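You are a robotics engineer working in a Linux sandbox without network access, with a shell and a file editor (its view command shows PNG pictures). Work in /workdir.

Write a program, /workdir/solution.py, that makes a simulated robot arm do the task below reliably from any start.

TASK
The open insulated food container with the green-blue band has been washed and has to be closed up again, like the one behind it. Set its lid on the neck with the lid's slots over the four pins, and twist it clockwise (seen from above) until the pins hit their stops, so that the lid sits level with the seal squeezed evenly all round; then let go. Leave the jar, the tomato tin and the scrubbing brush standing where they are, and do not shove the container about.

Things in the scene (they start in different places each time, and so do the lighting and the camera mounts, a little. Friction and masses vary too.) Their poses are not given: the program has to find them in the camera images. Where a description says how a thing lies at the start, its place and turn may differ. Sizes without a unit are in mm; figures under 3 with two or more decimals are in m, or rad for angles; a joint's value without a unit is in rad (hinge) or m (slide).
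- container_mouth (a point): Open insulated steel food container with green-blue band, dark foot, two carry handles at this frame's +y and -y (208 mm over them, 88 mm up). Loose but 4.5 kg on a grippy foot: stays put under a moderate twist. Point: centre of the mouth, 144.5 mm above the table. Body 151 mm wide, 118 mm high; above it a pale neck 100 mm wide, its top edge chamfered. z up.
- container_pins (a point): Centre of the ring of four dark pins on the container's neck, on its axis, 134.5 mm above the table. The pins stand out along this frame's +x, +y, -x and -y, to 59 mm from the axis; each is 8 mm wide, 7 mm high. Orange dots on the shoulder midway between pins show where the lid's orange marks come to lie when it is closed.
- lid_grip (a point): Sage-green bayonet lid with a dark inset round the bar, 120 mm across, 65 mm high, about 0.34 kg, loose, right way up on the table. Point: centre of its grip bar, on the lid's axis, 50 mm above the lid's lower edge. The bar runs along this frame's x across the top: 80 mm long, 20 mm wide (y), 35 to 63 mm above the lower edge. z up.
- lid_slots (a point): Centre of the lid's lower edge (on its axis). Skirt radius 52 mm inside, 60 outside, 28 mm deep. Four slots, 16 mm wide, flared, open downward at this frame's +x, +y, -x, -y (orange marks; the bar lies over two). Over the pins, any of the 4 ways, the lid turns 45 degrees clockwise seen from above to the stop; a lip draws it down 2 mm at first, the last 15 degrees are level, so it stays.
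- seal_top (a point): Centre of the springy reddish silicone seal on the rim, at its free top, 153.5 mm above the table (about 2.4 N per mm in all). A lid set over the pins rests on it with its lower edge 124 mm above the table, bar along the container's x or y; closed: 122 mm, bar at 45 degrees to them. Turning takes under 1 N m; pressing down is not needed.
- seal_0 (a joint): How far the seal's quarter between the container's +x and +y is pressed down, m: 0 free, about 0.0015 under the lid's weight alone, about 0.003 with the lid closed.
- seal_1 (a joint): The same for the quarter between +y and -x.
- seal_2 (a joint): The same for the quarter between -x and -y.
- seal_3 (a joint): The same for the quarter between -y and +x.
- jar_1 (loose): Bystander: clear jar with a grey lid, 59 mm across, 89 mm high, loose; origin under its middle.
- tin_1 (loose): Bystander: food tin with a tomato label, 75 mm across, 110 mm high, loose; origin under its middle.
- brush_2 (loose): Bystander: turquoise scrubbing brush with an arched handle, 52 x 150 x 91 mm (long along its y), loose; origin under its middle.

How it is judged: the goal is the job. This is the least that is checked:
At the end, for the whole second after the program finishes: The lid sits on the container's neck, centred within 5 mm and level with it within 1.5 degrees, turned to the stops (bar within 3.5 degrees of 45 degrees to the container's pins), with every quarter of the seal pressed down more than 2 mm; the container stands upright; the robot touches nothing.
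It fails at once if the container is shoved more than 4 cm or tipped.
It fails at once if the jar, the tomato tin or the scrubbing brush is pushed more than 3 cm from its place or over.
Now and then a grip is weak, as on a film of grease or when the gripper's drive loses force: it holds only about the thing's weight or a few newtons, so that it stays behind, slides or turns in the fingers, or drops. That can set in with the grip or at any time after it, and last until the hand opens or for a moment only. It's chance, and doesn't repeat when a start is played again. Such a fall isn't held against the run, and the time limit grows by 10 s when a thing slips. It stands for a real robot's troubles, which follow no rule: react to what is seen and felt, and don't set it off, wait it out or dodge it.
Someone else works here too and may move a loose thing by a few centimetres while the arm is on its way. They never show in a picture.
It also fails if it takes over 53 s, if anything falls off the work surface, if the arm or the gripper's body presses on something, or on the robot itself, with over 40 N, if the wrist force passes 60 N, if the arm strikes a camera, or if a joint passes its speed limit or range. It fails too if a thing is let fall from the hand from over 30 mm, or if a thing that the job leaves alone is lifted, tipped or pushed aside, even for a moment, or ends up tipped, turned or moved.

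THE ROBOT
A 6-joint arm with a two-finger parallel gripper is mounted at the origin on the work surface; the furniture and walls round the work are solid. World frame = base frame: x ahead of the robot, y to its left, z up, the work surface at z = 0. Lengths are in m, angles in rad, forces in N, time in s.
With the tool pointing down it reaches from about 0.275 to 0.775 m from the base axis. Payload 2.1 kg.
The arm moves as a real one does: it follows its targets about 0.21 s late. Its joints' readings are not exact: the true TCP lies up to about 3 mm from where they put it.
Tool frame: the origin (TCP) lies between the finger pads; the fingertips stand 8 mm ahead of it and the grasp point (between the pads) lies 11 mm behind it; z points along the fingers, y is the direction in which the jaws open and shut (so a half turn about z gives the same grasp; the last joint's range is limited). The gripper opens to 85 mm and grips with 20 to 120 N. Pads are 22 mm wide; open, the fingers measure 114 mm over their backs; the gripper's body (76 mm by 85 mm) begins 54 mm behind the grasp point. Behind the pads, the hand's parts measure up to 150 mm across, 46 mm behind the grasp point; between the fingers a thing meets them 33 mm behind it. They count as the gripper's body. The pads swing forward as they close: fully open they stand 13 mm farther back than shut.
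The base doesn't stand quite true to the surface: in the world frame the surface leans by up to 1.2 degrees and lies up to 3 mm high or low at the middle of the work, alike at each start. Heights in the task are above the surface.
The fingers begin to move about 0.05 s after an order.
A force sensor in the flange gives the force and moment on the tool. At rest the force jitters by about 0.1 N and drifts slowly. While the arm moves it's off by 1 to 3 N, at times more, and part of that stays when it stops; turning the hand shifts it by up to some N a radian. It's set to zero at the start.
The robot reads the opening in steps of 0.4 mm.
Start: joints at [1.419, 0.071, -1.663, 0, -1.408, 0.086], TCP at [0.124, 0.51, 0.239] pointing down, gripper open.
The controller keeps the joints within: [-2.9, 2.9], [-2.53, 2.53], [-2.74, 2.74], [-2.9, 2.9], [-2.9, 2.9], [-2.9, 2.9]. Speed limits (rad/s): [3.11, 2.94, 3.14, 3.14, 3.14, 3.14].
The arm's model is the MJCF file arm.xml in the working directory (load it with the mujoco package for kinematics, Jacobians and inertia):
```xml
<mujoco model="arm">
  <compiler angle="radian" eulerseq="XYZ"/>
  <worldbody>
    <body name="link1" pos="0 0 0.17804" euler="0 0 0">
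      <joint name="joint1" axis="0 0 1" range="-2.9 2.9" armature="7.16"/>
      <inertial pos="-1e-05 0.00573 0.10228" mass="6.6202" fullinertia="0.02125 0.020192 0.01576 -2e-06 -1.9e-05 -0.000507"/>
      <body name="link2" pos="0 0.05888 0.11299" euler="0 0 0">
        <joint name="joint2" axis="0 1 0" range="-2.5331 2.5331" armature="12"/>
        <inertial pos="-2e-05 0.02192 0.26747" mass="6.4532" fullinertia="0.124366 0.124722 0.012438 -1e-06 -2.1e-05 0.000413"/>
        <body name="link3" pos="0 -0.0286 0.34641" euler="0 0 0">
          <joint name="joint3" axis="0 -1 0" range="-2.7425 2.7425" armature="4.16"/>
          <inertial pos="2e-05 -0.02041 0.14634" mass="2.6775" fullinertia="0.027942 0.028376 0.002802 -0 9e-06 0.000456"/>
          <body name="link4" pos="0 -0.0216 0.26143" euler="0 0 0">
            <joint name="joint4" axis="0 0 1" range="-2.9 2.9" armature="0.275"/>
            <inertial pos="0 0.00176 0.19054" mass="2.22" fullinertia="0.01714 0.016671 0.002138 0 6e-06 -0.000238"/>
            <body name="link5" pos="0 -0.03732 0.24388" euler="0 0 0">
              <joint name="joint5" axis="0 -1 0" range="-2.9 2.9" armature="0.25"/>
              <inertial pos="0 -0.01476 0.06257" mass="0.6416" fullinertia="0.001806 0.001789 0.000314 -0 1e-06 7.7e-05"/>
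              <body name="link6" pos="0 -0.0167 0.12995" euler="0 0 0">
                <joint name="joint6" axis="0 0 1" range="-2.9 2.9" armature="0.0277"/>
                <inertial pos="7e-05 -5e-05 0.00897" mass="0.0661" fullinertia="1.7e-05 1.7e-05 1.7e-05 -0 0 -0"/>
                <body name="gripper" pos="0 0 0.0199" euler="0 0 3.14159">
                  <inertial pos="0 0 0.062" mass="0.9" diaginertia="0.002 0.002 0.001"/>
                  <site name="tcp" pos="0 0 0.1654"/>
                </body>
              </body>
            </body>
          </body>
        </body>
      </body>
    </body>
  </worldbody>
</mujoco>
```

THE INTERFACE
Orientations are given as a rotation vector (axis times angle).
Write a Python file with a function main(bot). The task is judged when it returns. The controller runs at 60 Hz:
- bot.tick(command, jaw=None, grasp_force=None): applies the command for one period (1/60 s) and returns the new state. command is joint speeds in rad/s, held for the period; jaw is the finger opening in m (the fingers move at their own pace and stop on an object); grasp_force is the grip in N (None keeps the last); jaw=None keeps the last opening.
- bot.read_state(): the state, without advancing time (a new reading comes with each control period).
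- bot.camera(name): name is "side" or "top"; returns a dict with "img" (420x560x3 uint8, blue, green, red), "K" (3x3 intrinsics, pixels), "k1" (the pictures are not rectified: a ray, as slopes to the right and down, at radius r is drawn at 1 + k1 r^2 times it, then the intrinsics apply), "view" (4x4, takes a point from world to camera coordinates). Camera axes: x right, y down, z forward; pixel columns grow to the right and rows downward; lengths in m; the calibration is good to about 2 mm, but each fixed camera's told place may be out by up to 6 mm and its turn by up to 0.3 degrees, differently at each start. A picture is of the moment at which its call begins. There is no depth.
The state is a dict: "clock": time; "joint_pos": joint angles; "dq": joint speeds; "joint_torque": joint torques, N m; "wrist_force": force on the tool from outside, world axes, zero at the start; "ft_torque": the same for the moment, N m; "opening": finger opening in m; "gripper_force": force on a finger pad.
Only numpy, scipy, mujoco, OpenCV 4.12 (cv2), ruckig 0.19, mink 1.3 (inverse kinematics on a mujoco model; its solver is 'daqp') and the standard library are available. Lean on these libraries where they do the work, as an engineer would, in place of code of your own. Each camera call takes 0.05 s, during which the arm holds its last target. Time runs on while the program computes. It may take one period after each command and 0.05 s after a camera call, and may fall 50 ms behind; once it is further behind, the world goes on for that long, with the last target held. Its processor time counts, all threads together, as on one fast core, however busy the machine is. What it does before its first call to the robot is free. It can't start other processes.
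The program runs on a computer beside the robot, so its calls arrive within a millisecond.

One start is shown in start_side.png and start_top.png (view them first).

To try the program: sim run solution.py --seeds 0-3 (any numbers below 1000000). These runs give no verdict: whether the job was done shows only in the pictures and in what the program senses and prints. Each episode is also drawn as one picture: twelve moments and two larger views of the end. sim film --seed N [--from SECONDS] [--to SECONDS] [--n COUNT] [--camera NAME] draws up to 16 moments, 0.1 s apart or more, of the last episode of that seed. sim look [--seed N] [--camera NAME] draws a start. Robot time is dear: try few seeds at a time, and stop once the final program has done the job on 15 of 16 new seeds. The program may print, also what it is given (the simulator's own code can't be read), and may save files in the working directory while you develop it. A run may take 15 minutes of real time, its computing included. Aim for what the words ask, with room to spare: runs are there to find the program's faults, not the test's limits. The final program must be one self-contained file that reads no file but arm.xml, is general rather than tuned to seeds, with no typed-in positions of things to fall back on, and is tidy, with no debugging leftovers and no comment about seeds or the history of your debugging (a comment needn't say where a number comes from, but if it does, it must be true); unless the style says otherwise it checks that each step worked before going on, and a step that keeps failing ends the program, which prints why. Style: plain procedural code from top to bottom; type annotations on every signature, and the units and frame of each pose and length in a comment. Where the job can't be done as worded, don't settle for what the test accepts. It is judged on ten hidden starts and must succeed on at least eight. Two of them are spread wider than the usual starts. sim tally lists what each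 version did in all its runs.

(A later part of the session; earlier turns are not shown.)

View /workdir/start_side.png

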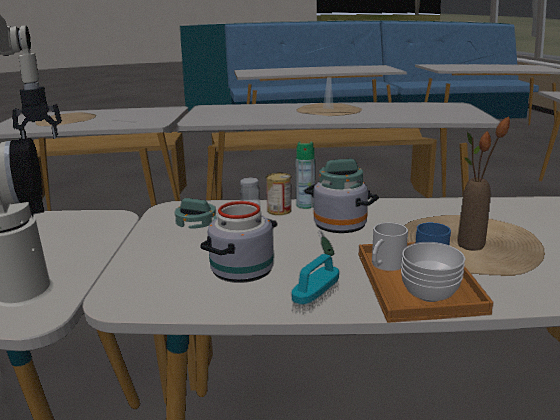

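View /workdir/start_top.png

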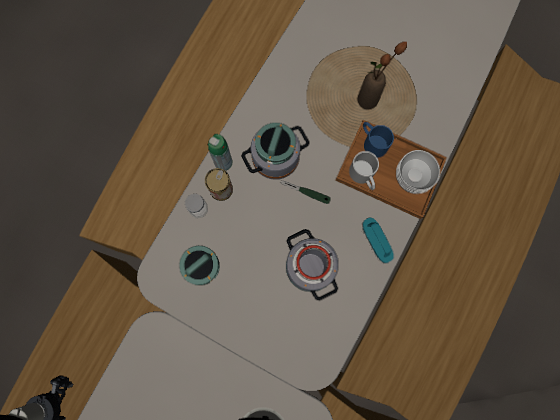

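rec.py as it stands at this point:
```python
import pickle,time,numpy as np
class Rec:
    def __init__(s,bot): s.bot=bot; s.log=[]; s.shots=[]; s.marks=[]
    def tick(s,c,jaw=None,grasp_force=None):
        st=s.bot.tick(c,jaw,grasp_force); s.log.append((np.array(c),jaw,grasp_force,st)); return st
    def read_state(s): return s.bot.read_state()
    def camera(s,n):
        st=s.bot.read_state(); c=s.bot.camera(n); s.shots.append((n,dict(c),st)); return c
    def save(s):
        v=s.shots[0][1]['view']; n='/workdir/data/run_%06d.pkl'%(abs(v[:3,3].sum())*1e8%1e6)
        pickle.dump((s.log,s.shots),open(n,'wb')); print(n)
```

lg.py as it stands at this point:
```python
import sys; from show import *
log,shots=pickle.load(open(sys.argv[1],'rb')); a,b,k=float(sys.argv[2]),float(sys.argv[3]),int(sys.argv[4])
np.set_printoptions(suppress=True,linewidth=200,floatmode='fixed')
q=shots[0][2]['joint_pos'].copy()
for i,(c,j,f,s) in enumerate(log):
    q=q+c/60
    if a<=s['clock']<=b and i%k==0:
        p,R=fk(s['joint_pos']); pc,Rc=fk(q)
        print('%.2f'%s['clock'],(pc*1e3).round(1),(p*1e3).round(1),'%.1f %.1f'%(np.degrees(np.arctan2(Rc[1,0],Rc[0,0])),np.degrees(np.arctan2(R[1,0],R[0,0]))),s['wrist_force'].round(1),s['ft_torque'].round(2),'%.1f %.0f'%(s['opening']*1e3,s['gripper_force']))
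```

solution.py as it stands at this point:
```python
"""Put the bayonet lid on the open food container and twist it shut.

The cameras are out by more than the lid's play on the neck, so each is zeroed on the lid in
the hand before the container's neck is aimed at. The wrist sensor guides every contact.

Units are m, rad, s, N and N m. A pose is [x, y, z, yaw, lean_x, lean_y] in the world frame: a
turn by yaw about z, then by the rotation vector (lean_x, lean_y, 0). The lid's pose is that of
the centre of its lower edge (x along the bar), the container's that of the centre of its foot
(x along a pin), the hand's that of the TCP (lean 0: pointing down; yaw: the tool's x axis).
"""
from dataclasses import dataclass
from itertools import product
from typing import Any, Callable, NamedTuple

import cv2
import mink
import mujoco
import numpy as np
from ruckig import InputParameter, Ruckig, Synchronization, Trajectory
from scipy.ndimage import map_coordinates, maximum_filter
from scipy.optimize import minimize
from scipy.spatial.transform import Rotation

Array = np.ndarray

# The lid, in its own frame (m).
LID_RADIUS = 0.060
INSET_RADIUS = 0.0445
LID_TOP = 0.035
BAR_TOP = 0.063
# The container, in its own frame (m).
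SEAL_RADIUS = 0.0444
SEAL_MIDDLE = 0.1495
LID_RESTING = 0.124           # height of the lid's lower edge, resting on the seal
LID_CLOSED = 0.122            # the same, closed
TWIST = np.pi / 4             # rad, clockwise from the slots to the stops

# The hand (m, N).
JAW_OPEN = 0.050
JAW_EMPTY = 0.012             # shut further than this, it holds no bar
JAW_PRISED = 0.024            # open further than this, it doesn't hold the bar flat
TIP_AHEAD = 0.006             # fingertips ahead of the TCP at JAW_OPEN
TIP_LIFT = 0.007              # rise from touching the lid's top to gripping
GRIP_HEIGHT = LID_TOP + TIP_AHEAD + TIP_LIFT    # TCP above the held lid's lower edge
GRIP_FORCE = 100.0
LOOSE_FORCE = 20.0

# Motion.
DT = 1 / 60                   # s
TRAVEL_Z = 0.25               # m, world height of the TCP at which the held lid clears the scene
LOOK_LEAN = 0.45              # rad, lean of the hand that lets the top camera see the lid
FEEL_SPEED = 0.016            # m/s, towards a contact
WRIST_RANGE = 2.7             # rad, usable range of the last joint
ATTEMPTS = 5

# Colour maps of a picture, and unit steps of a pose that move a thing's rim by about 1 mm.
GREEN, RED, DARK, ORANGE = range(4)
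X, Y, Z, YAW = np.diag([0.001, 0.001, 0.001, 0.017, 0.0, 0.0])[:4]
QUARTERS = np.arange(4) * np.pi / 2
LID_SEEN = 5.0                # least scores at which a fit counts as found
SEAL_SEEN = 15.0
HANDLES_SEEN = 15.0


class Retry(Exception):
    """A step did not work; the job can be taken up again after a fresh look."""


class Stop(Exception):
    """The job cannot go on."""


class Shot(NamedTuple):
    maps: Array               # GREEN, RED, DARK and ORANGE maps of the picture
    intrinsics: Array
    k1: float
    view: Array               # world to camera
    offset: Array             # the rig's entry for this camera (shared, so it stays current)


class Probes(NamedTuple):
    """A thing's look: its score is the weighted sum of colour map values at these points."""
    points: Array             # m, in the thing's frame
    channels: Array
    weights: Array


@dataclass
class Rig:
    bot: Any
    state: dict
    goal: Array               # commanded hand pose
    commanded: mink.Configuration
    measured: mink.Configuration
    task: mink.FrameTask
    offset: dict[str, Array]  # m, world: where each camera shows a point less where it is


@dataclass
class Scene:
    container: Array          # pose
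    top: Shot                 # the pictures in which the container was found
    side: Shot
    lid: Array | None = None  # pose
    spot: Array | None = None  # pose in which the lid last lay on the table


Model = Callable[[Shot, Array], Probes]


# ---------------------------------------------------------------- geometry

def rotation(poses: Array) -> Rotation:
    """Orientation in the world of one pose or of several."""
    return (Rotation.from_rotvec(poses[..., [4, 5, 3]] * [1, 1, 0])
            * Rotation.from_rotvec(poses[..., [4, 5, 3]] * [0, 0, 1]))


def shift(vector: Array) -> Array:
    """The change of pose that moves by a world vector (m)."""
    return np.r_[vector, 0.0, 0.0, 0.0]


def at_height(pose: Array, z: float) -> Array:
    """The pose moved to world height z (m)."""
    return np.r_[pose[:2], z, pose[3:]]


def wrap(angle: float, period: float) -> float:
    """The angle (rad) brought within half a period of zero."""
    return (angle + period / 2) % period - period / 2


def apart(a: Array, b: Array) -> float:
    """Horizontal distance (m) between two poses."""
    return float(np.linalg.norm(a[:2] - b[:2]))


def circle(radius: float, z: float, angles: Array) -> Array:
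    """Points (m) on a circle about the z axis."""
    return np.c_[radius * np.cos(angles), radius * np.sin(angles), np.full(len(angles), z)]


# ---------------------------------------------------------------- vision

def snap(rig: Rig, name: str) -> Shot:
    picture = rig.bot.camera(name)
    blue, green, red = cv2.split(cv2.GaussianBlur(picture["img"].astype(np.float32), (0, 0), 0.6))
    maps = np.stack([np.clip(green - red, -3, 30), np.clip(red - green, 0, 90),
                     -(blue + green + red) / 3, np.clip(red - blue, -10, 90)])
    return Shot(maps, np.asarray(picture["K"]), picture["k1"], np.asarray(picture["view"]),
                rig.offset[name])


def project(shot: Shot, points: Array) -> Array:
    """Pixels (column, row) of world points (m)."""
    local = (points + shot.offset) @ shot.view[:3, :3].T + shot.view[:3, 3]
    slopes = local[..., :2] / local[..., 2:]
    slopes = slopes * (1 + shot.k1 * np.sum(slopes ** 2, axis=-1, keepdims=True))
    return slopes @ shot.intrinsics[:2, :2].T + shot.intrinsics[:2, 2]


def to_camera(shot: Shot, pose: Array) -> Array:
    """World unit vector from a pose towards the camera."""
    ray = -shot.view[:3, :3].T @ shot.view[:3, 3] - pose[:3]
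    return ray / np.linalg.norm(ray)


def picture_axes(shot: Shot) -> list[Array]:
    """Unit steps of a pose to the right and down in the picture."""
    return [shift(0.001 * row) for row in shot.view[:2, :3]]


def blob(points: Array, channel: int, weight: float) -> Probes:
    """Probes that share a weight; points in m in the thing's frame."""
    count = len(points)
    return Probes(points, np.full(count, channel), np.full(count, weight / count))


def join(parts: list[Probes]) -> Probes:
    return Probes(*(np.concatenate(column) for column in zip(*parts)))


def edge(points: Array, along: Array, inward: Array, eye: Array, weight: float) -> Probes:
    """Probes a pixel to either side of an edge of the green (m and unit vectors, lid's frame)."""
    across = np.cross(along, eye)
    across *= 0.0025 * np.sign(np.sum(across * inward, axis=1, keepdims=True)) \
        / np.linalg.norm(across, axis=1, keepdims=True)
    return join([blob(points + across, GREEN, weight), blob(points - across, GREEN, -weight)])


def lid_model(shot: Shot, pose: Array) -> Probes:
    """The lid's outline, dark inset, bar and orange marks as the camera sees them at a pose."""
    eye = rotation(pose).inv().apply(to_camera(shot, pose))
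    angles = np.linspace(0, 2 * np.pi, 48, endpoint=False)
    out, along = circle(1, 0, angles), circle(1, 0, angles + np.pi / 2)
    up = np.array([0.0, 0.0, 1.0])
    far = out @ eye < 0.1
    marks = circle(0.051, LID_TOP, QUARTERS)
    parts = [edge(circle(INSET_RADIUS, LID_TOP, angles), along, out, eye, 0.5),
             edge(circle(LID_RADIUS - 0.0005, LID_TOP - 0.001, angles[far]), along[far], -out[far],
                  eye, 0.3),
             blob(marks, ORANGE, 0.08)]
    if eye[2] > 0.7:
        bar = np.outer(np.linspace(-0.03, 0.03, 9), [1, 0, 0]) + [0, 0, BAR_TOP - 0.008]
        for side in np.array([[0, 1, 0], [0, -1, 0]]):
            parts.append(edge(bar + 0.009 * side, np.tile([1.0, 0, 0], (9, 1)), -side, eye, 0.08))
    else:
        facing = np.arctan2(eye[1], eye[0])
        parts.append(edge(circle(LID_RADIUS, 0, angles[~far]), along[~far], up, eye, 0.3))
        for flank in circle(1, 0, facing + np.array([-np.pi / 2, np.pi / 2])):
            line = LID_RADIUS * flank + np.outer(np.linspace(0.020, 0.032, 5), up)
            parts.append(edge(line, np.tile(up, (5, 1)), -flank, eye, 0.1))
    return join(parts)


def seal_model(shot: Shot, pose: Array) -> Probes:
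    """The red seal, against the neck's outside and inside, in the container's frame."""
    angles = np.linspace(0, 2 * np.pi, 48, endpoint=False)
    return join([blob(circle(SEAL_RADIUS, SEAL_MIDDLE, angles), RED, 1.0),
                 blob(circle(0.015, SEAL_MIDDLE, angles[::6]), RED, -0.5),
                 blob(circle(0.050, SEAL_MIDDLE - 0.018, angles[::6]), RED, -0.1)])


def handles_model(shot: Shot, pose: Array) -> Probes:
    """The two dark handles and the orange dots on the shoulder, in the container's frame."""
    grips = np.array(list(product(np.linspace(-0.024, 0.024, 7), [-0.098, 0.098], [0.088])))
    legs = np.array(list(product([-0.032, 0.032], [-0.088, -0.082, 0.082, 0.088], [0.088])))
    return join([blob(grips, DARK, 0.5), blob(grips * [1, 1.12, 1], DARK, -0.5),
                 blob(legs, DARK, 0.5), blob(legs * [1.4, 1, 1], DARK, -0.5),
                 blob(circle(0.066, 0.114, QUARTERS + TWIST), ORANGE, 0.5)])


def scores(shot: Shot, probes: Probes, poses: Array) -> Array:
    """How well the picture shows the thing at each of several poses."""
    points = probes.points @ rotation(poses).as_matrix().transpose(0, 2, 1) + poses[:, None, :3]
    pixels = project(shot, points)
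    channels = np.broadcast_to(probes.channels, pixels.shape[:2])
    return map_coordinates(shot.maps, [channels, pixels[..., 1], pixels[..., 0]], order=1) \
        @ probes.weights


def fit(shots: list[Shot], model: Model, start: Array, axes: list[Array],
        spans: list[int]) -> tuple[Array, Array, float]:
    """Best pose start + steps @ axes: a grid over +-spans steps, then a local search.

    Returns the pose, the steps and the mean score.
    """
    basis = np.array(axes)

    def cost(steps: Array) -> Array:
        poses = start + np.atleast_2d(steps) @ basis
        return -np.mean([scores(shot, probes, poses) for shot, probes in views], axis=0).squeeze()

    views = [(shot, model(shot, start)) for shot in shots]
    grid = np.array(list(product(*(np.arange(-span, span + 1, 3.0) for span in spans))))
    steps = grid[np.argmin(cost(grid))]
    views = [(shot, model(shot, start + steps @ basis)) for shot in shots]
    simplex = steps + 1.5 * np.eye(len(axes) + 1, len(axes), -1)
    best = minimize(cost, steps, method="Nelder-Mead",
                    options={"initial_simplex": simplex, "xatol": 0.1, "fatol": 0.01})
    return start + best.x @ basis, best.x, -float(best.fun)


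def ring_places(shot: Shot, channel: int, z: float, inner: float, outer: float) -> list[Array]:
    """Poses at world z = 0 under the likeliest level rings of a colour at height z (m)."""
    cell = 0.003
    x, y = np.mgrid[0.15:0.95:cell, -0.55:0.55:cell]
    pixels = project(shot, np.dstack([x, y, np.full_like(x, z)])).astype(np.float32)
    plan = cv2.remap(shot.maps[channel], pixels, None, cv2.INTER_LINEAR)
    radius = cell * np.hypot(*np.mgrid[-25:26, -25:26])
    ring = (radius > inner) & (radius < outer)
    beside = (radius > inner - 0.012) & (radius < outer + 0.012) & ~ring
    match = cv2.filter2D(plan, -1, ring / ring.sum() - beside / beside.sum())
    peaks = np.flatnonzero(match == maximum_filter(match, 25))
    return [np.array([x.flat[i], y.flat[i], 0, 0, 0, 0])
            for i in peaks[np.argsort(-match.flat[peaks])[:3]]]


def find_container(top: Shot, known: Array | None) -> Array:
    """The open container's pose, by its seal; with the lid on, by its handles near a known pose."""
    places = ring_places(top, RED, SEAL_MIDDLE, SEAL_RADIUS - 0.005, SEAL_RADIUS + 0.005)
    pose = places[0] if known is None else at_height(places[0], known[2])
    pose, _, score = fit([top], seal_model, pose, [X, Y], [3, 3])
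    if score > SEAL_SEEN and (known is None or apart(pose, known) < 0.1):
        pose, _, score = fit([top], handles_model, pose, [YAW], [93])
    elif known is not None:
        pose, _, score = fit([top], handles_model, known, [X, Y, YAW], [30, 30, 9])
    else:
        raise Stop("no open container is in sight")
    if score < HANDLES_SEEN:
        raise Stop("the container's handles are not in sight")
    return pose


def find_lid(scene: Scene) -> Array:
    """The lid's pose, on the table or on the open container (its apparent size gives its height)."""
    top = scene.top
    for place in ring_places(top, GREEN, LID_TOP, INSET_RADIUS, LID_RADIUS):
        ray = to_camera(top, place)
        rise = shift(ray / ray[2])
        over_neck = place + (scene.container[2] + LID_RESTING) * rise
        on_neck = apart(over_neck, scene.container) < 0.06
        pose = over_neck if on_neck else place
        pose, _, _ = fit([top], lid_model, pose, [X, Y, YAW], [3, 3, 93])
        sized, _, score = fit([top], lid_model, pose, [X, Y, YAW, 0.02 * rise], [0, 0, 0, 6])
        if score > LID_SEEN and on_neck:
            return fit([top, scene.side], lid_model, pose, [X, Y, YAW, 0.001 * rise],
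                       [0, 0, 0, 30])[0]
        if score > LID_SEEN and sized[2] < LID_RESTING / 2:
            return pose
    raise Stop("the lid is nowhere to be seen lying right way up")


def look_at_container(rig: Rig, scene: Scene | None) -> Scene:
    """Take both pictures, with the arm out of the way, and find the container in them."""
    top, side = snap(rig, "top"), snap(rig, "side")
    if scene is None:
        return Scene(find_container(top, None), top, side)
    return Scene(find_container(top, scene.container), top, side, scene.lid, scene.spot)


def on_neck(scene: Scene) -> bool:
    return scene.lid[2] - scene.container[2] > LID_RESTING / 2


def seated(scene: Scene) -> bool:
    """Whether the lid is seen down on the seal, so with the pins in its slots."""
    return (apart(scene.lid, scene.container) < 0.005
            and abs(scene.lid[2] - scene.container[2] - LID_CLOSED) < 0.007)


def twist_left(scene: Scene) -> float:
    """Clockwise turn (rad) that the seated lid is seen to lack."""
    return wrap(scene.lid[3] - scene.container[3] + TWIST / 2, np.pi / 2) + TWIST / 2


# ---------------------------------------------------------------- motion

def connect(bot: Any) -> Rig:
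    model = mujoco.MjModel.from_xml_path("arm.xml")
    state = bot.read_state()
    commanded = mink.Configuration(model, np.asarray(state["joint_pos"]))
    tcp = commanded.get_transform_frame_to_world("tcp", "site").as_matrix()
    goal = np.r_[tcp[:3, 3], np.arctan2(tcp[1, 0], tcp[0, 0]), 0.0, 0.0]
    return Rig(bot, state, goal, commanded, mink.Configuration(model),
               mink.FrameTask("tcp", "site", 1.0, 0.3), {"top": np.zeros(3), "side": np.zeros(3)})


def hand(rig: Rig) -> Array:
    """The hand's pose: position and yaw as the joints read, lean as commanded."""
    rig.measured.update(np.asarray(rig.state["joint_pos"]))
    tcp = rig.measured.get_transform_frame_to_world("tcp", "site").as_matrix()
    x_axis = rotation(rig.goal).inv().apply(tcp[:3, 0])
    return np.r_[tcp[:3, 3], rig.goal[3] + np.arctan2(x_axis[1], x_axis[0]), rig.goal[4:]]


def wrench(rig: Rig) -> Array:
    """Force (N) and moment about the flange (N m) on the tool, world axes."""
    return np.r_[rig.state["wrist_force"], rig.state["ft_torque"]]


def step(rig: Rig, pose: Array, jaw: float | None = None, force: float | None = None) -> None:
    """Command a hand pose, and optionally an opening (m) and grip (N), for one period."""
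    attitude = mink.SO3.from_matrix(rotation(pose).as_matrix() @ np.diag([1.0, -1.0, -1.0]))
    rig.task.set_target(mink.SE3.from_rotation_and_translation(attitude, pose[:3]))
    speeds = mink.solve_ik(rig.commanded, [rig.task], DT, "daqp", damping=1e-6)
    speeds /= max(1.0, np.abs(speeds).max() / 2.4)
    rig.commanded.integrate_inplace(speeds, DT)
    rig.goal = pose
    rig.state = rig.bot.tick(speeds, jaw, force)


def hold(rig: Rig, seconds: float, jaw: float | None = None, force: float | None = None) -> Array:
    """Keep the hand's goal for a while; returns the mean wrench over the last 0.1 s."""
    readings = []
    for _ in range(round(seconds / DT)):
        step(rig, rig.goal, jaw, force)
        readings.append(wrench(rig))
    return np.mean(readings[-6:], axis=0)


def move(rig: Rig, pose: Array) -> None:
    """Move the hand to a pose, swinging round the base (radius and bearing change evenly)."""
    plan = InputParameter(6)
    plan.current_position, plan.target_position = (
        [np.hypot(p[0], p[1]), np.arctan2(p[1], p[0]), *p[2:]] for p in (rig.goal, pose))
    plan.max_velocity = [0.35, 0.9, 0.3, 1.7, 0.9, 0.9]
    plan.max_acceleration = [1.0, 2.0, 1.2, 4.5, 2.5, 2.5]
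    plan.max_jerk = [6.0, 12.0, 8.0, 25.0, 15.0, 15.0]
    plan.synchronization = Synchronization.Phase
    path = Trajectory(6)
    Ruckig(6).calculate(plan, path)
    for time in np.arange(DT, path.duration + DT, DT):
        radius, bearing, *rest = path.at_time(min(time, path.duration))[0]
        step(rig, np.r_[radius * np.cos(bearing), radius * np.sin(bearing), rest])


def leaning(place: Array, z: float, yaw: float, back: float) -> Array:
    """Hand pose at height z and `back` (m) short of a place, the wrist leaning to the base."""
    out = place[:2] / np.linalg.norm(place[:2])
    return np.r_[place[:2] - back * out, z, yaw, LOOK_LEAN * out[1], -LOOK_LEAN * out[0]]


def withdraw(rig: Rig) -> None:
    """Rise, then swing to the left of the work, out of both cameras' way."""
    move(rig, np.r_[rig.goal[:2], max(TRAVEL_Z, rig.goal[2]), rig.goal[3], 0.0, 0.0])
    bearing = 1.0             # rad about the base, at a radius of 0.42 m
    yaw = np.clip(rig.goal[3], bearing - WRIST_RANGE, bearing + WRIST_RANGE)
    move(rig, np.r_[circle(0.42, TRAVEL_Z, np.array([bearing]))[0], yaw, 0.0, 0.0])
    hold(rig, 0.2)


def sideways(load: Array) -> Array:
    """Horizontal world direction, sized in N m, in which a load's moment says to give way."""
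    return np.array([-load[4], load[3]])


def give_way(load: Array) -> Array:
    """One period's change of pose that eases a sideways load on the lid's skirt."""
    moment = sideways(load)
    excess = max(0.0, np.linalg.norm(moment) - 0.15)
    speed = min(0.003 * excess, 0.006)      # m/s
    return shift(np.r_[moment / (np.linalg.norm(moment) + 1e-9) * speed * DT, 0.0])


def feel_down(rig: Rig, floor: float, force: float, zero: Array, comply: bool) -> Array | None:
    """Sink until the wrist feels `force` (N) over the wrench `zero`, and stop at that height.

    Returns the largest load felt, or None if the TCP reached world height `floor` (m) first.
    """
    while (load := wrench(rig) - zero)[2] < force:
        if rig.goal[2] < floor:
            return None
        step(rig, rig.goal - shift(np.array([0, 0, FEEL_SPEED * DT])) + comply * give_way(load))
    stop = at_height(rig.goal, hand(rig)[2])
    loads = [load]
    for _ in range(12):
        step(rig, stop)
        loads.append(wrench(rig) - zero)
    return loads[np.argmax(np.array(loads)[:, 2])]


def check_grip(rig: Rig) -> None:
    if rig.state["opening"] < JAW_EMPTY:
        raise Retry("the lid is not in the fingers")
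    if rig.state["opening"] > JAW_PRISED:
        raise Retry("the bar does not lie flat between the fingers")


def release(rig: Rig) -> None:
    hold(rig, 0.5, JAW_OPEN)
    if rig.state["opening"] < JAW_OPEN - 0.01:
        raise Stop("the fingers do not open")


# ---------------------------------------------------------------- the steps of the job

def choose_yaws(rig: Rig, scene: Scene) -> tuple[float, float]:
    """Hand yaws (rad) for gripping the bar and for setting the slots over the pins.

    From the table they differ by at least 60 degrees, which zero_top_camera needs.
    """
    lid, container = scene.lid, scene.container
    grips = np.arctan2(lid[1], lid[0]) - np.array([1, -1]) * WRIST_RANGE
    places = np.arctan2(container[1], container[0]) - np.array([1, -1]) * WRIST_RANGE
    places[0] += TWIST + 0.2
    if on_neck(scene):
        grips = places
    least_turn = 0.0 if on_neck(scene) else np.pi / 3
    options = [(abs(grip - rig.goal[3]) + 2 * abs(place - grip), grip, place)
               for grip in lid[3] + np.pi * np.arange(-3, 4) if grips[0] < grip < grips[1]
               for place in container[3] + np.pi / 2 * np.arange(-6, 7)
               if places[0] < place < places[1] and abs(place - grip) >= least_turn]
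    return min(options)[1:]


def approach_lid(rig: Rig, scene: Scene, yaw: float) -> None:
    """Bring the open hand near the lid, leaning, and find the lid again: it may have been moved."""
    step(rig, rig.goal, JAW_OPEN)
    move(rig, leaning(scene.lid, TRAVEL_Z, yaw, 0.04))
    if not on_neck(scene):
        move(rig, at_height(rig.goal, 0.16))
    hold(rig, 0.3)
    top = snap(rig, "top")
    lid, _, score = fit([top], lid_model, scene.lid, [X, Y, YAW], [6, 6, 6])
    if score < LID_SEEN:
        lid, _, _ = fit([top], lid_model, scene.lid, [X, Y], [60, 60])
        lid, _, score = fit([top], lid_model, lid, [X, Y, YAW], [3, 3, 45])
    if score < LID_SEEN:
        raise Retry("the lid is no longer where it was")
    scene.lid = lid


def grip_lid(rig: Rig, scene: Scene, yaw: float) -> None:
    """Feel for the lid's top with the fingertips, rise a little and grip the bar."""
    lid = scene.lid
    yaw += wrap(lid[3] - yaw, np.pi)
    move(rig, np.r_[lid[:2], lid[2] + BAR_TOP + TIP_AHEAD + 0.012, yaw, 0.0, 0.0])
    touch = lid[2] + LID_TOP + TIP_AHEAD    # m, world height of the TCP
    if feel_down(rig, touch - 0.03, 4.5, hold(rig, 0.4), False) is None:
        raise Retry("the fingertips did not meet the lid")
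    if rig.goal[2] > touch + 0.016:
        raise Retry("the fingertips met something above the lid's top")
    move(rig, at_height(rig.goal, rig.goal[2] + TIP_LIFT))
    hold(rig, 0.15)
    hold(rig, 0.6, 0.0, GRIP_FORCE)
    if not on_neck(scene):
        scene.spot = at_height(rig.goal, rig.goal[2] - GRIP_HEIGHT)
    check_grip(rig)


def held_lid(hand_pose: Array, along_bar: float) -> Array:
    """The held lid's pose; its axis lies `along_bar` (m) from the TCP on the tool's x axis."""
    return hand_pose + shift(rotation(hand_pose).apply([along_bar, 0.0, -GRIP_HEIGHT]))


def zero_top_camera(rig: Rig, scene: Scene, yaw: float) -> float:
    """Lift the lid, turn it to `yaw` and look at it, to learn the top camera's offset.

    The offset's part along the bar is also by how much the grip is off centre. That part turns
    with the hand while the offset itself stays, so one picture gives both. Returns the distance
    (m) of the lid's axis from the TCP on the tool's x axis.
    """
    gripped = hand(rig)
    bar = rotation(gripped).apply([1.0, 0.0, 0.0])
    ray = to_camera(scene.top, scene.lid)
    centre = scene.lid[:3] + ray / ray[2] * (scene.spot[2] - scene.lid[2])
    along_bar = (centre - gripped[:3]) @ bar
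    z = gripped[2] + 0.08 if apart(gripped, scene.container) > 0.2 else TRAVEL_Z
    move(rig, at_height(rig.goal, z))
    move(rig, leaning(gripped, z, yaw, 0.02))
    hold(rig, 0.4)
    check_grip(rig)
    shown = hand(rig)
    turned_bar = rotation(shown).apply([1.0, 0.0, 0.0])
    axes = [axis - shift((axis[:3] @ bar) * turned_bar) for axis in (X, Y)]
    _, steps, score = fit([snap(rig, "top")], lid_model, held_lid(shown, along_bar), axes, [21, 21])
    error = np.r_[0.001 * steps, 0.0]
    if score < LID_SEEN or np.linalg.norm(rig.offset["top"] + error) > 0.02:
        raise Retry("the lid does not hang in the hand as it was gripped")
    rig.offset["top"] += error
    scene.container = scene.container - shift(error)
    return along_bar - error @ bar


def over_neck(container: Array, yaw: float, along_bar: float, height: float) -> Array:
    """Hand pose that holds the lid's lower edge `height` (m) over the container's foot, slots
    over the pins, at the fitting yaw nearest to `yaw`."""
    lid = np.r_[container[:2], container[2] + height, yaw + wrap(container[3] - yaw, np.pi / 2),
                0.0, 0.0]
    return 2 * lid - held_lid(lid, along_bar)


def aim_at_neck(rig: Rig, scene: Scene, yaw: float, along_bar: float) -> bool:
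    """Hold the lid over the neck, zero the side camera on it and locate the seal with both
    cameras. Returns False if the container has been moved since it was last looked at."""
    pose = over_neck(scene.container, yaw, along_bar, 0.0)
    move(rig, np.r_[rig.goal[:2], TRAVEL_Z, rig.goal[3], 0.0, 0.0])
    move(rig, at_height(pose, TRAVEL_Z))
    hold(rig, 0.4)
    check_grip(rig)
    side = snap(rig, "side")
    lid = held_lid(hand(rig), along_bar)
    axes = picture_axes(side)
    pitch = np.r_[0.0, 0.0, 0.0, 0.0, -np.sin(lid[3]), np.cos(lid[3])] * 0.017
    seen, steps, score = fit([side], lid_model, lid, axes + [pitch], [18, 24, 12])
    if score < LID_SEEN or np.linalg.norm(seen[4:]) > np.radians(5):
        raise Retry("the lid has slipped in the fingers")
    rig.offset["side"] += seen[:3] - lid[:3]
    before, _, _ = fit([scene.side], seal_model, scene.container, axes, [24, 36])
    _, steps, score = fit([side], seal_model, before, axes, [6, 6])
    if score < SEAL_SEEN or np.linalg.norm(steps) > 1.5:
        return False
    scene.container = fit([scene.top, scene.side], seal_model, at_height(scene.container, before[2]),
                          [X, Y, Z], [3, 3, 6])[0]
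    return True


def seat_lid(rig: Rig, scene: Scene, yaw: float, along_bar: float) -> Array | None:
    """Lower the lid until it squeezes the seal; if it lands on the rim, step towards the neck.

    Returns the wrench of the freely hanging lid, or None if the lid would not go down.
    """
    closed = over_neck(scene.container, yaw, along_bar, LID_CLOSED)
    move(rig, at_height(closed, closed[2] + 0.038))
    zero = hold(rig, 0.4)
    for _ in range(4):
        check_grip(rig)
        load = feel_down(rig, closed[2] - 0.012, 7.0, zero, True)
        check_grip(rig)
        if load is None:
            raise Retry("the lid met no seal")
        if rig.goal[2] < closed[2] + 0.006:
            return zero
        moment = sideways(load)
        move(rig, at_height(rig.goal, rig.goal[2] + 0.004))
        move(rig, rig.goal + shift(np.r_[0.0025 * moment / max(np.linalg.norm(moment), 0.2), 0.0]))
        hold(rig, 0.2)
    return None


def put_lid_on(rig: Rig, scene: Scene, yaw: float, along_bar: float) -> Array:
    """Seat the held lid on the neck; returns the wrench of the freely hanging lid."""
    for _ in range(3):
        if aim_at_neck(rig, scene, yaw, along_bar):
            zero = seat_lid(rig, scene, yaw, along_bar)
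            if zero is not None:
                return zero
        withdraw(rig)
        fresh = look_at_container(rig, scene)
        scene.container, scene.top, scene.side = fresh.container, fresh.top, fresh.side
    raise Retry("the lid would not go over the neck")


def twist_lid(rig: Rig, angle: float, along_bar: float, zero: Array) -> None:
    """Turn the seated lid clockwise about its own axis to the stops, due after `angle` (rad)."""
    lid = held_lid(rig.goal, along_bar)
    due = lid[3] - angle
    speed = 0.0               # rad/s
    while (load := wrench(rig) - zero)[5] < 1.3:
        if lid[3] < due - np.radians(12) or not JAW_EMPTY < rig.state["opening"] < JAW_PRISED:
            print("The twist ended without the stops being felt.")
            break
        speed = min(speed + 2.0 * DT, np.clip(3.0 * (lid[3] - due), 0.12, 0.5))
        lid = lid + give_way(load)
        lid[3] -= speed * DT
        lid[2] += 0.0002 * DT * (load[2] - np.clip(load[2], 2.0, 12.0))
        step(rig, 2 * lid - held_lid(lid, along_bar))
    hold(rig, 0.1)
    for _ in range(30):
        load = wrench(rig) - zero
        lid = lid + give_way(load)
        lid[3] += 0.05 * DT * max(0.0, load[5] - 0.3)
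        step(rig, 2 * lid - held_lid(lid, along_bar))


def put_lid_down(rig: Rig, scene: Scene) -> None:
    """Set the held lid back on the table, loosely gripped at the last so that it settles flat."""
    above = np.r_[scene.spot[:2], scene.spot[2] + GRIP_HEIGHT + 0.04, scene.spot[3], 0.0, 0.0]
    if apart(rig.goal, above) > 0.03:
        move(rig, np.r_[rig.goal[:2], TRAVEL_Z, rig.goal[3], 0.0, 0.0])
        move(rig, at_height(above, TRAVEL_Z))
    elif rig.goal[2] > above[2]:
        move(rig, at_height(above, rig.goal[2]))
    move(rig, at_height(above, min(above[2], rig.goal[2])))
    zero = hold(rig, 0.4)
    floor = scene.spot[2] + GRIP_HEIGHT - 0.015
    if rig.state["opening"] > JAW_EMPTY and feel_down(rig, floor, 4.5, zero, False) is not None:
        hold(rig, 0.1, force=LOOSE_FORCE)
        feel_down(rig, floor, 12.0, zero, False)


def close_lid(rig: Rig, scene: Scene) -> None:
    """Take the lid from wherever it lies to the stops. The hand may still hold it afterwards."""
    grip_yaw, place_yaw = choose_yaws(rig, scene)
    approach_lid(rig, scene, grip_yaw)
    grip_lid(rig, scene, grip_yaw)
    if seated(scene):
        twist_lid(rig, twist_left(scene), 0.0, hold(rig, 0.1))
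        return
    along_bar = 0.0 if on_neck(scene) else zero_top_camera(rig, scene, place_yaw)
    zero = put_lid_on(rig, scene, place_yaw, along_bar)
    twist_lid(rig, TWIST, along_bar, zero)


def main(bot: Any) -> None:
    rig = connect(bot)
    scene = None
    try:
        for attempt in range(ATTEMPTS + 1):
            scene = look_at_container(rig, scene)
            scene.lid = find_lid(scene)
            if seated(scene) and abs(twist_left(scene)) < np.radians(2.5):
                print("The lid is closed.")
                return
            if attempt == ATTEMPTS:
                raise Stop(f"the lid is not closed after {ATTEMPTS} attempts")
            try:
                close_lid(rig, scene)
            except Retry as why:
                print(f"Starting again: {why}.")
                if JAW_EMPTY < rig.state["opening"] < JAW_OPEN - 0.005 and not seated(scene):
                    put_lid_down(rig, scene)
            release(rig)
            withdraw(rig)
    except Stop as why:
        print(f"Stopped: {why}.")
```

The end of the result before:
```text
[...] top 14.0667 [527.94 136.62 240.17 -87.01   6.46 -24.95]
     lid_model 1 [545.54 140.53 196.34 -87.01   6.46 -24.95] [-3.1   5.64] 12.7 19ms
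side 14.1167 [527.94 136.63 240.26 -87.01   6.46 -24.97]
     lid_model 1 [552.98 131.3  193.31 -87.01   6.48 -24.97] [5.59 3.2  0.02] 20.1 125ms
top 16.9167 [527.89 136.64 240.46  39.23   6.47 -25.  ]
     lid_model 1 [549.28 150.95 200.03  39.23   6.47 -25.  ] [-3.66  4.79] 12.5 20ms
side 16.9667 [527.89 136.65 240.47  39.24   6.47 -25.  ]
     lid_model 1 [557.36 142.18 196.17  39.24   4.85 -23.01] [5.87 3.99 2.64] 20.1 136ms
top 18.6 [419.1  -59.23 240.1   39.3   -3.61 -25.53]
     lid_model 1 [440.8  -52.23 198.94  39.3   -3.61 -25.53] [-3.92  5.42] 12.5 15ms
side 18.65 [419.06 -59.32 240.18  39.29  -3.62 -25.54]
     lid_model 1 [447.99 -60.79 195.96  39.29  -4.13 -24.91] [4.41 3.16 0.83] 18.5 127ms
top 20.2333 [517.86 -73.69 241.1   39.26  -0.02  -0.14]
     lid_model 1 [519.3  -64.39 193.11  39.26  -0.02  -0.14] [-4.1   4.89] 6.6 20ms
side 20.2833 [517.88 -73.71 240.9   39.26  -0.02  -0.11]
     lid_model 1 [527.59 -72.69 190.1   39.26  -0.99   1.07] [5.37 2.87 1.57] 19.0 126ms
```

```bash
cd /workdir; python - <<'E'
s=open('solution.py').read()
s=s.replace("LID_SEEN = 5.0 ","LID_SEEN = 7.0 ").replace("SEAL_SEEN = 15.0","SEAL_SEEN = 35.0").replace("HANDLES_SEEN = 15.0","HANDLES_SEEN = 50.0")
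s=s.replace("""    marks = circle(0.051, LID_TOP, QUARTERS)
""","").replace("""             blob(marks, ORANGE, 0.08)]""","""             blob(circle(0.051, LID_TOP, QUARTERS), ORANGE, 0.08),
             blob(circle(0.051, LID_TOP, np.r_[QUARTERS - 0.2, QUARTERS + 0.2]), ORANGE, -0.08)]""")
s=s.replace("""    lid, _, score = fit([top], lid_model, scene.lid, [X, Y, YAW], [6, 6, 6])
    if score < LID_SEEN:
        lid, _, _ = fit([top], lid_model, scene.lid, [X, Y], [60, 60])
        lid, _, score = fit([top], lid_model, lid, [X, Y, YAW], [3, 3, 45])
""","""    lid, _, _ = fit([top], lid_model, scene.lid, [X, Y], [60, 60])
    lid, _, score = fit([top], lid_model, lid, [X, Y, YAW], [3, 3, 45])
""")
s=s.replace("np.radians(5):","np.radians(6):")
open('solution.py','w').write(s)
E
cat > dev.py <<'E'
import sys; sys.path.insert(0,'/workdir')
import numpy as np, solution as S
from rec import Rec
np.set_printoptions(suppress=True,linewidth=200,precision=1)
B=[None]
def fmt(p): return np.r_[p[:3]*1e3,np.degrees(p[3:])]
def clk(): return '%.2f'%B[0].read_state()['clock']
_fit=S.fit
def fit(shots,m,*a):
    r=_fit(shots,m,*a); print('    ',m.__name__,len(shots),fmt(r[0]),r[1],'%.1f'%r[2]); return r
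S.fit=fit
def trace(n):
    f=getattr(S,n)
    def g(rig,*a):
        print(clk(),'>',n); r=f(rig,*a)
        if n in('feel_down','twist_lid','zero_top_camera','aim_at_neck'): print(clk(),'<',n,r if r is None else np.round(r,4).tolist(),fmt(S.hand(rig)),'floor %.1f'%(a[0]*1e3) if n=='feel_down' else {k:v*1e3 for k,v in rig.offset.items()})
        return r
    setattr(S,n,g)
for n in 'approach_lid feel_down zero_top_camera aim_at_neck twist_lid put_lid_down withdraw'.split(): trace(n)
def main(bot):
    B[0]=Rec(bot)
    try: S.main(B[0])
    finally: B[0].save()
E
sed -i "s/np.set_printoptions(suppress=True,linewidth=200,floatmode='fixed')/np.set_printoptions(suppress=True,linewidth=200)/" lg.py
sim run dev.py --seeds 1
```

```text
seed 1: stopped at 14.22 s: the program stopped with an error, or used up its computing time (14.22 s, 0.06 s of it while the program computed)
  peaks (forces smoothed over 0.04 s; joint_speed as a share of its limit): {'wrist_N': 22.3, 'joint_speed': 0.55}
  printed:
    Traceback (most recent call last):
      File "/workdir/dev.py", line 22, in main
        try: S.main(B[0])
             ~~~~~~^^^^^^
      File "/workdir/solution.py", line 678, in main
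        close_lid(rig, scene)
        ~~~~~~~~~^^^^^^^^^^^^
      File "/workdir/solution.py", line 661, in close_lid
        zero = put_lid_on(rig, scene, place_yaw, along_bar)
      File "/workdir/solution.py", line 604, in put_lid_on
        if aim_at_neck(rig, scene, yaw, along_bar):
           ~~~~~~~~~~~^^^^^^^^^^^^^^^^^^^^^^^^^^^^
      File "/workdir/dev.py", line 16, in g
        if n in('feel_down','twist_lid','zero_top_camera','aim_at_neck'): print(clk(),'<',n,r if r is None else np.round(r,4).tolist(),fmt(S.hand(rig)),'floor %.1f'%(a[0]*1e3) if n=='feel_down' else {k:v*1e3 for k,v in rig.offset.items()})
                                                                                                                ~~~~~~~~^^^^^
    numpy._core._exceptions._UFuncOutputCastingError: Cannot cast ufunc 'multiply' output from dtype('float64') to dtype('bool') with casting rule 'same_kind'
         seal_model 1 [518.  -73.7   0.    0.    0.    0. ] [ 2.  -0.7] 83.7
         handles_model 1 [518.  -73.7   0.  -50.6   0.    0. ] [-51.9] 161.6
         lid_model 1 [527.8 136.8   0.  -86.7   0.    0. ] [ -0.2  -0.2 -89. ] 19.9
         lid_model 1 [527.9 136.7   0.3 -86.7   0.    0. ] [ 0.1 -0.  -0.   0. ] 20.0
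    0.10 > approach_lid
         lid_model 1 [527.9 136.8   0.  -86.7   0.    0. ] [ 0.1 -0. ] 15.8
         lid_model 1 [527.9 136.7   0.  -86.5   0.    0. ] [-0.  -0.1  0.2] 15.8
    4.45 > feel_down
    7.32 < feel_down [-2.499, -0.2199, 25.2673, 0.0517, 1.2974, -0.0306] [528.3 136.8  41.9  93.5   0.   -0. ] floor 11.0
    8.38 > zero_top_camera
         lid_model 1 [521.5 148.5  85.3 -50.5   6.5 -25. ] [-3.8  6.3] 12.5
    11.58 < zero_top_camera -0.0067 [509.1 131.7 129.8 -50.5   6.5 -25. ] {'top': array([-3.8,  6.3,  0. ]), 'side': array([0., 0., 0.])}
    11.58 > aim_at_neck
         lid_model 1 [527.  -82.8 199.4 -50.5  -1.   -0.9] [ 6.2  3.1 -1.4] 17.0
         seal_model 1 [520.8 -79.3   0.2 -50.6   0.    0. ] [-1.2 -0.2] 82.3
         seal_model 1 [520.7 -79.3   0.2 -50.6   0.    0. ] [-0.1  0. ] 82.5
         seal_model 2 [521.2 -80.    0.4 -50.6   0.    0. ] [-0.6 -0.1  0.1] 82.7
    /workdir/data/run_793340.pkl
seed 1 drawn, picture: /workdir/pics/film_10_1.png
1 run
```

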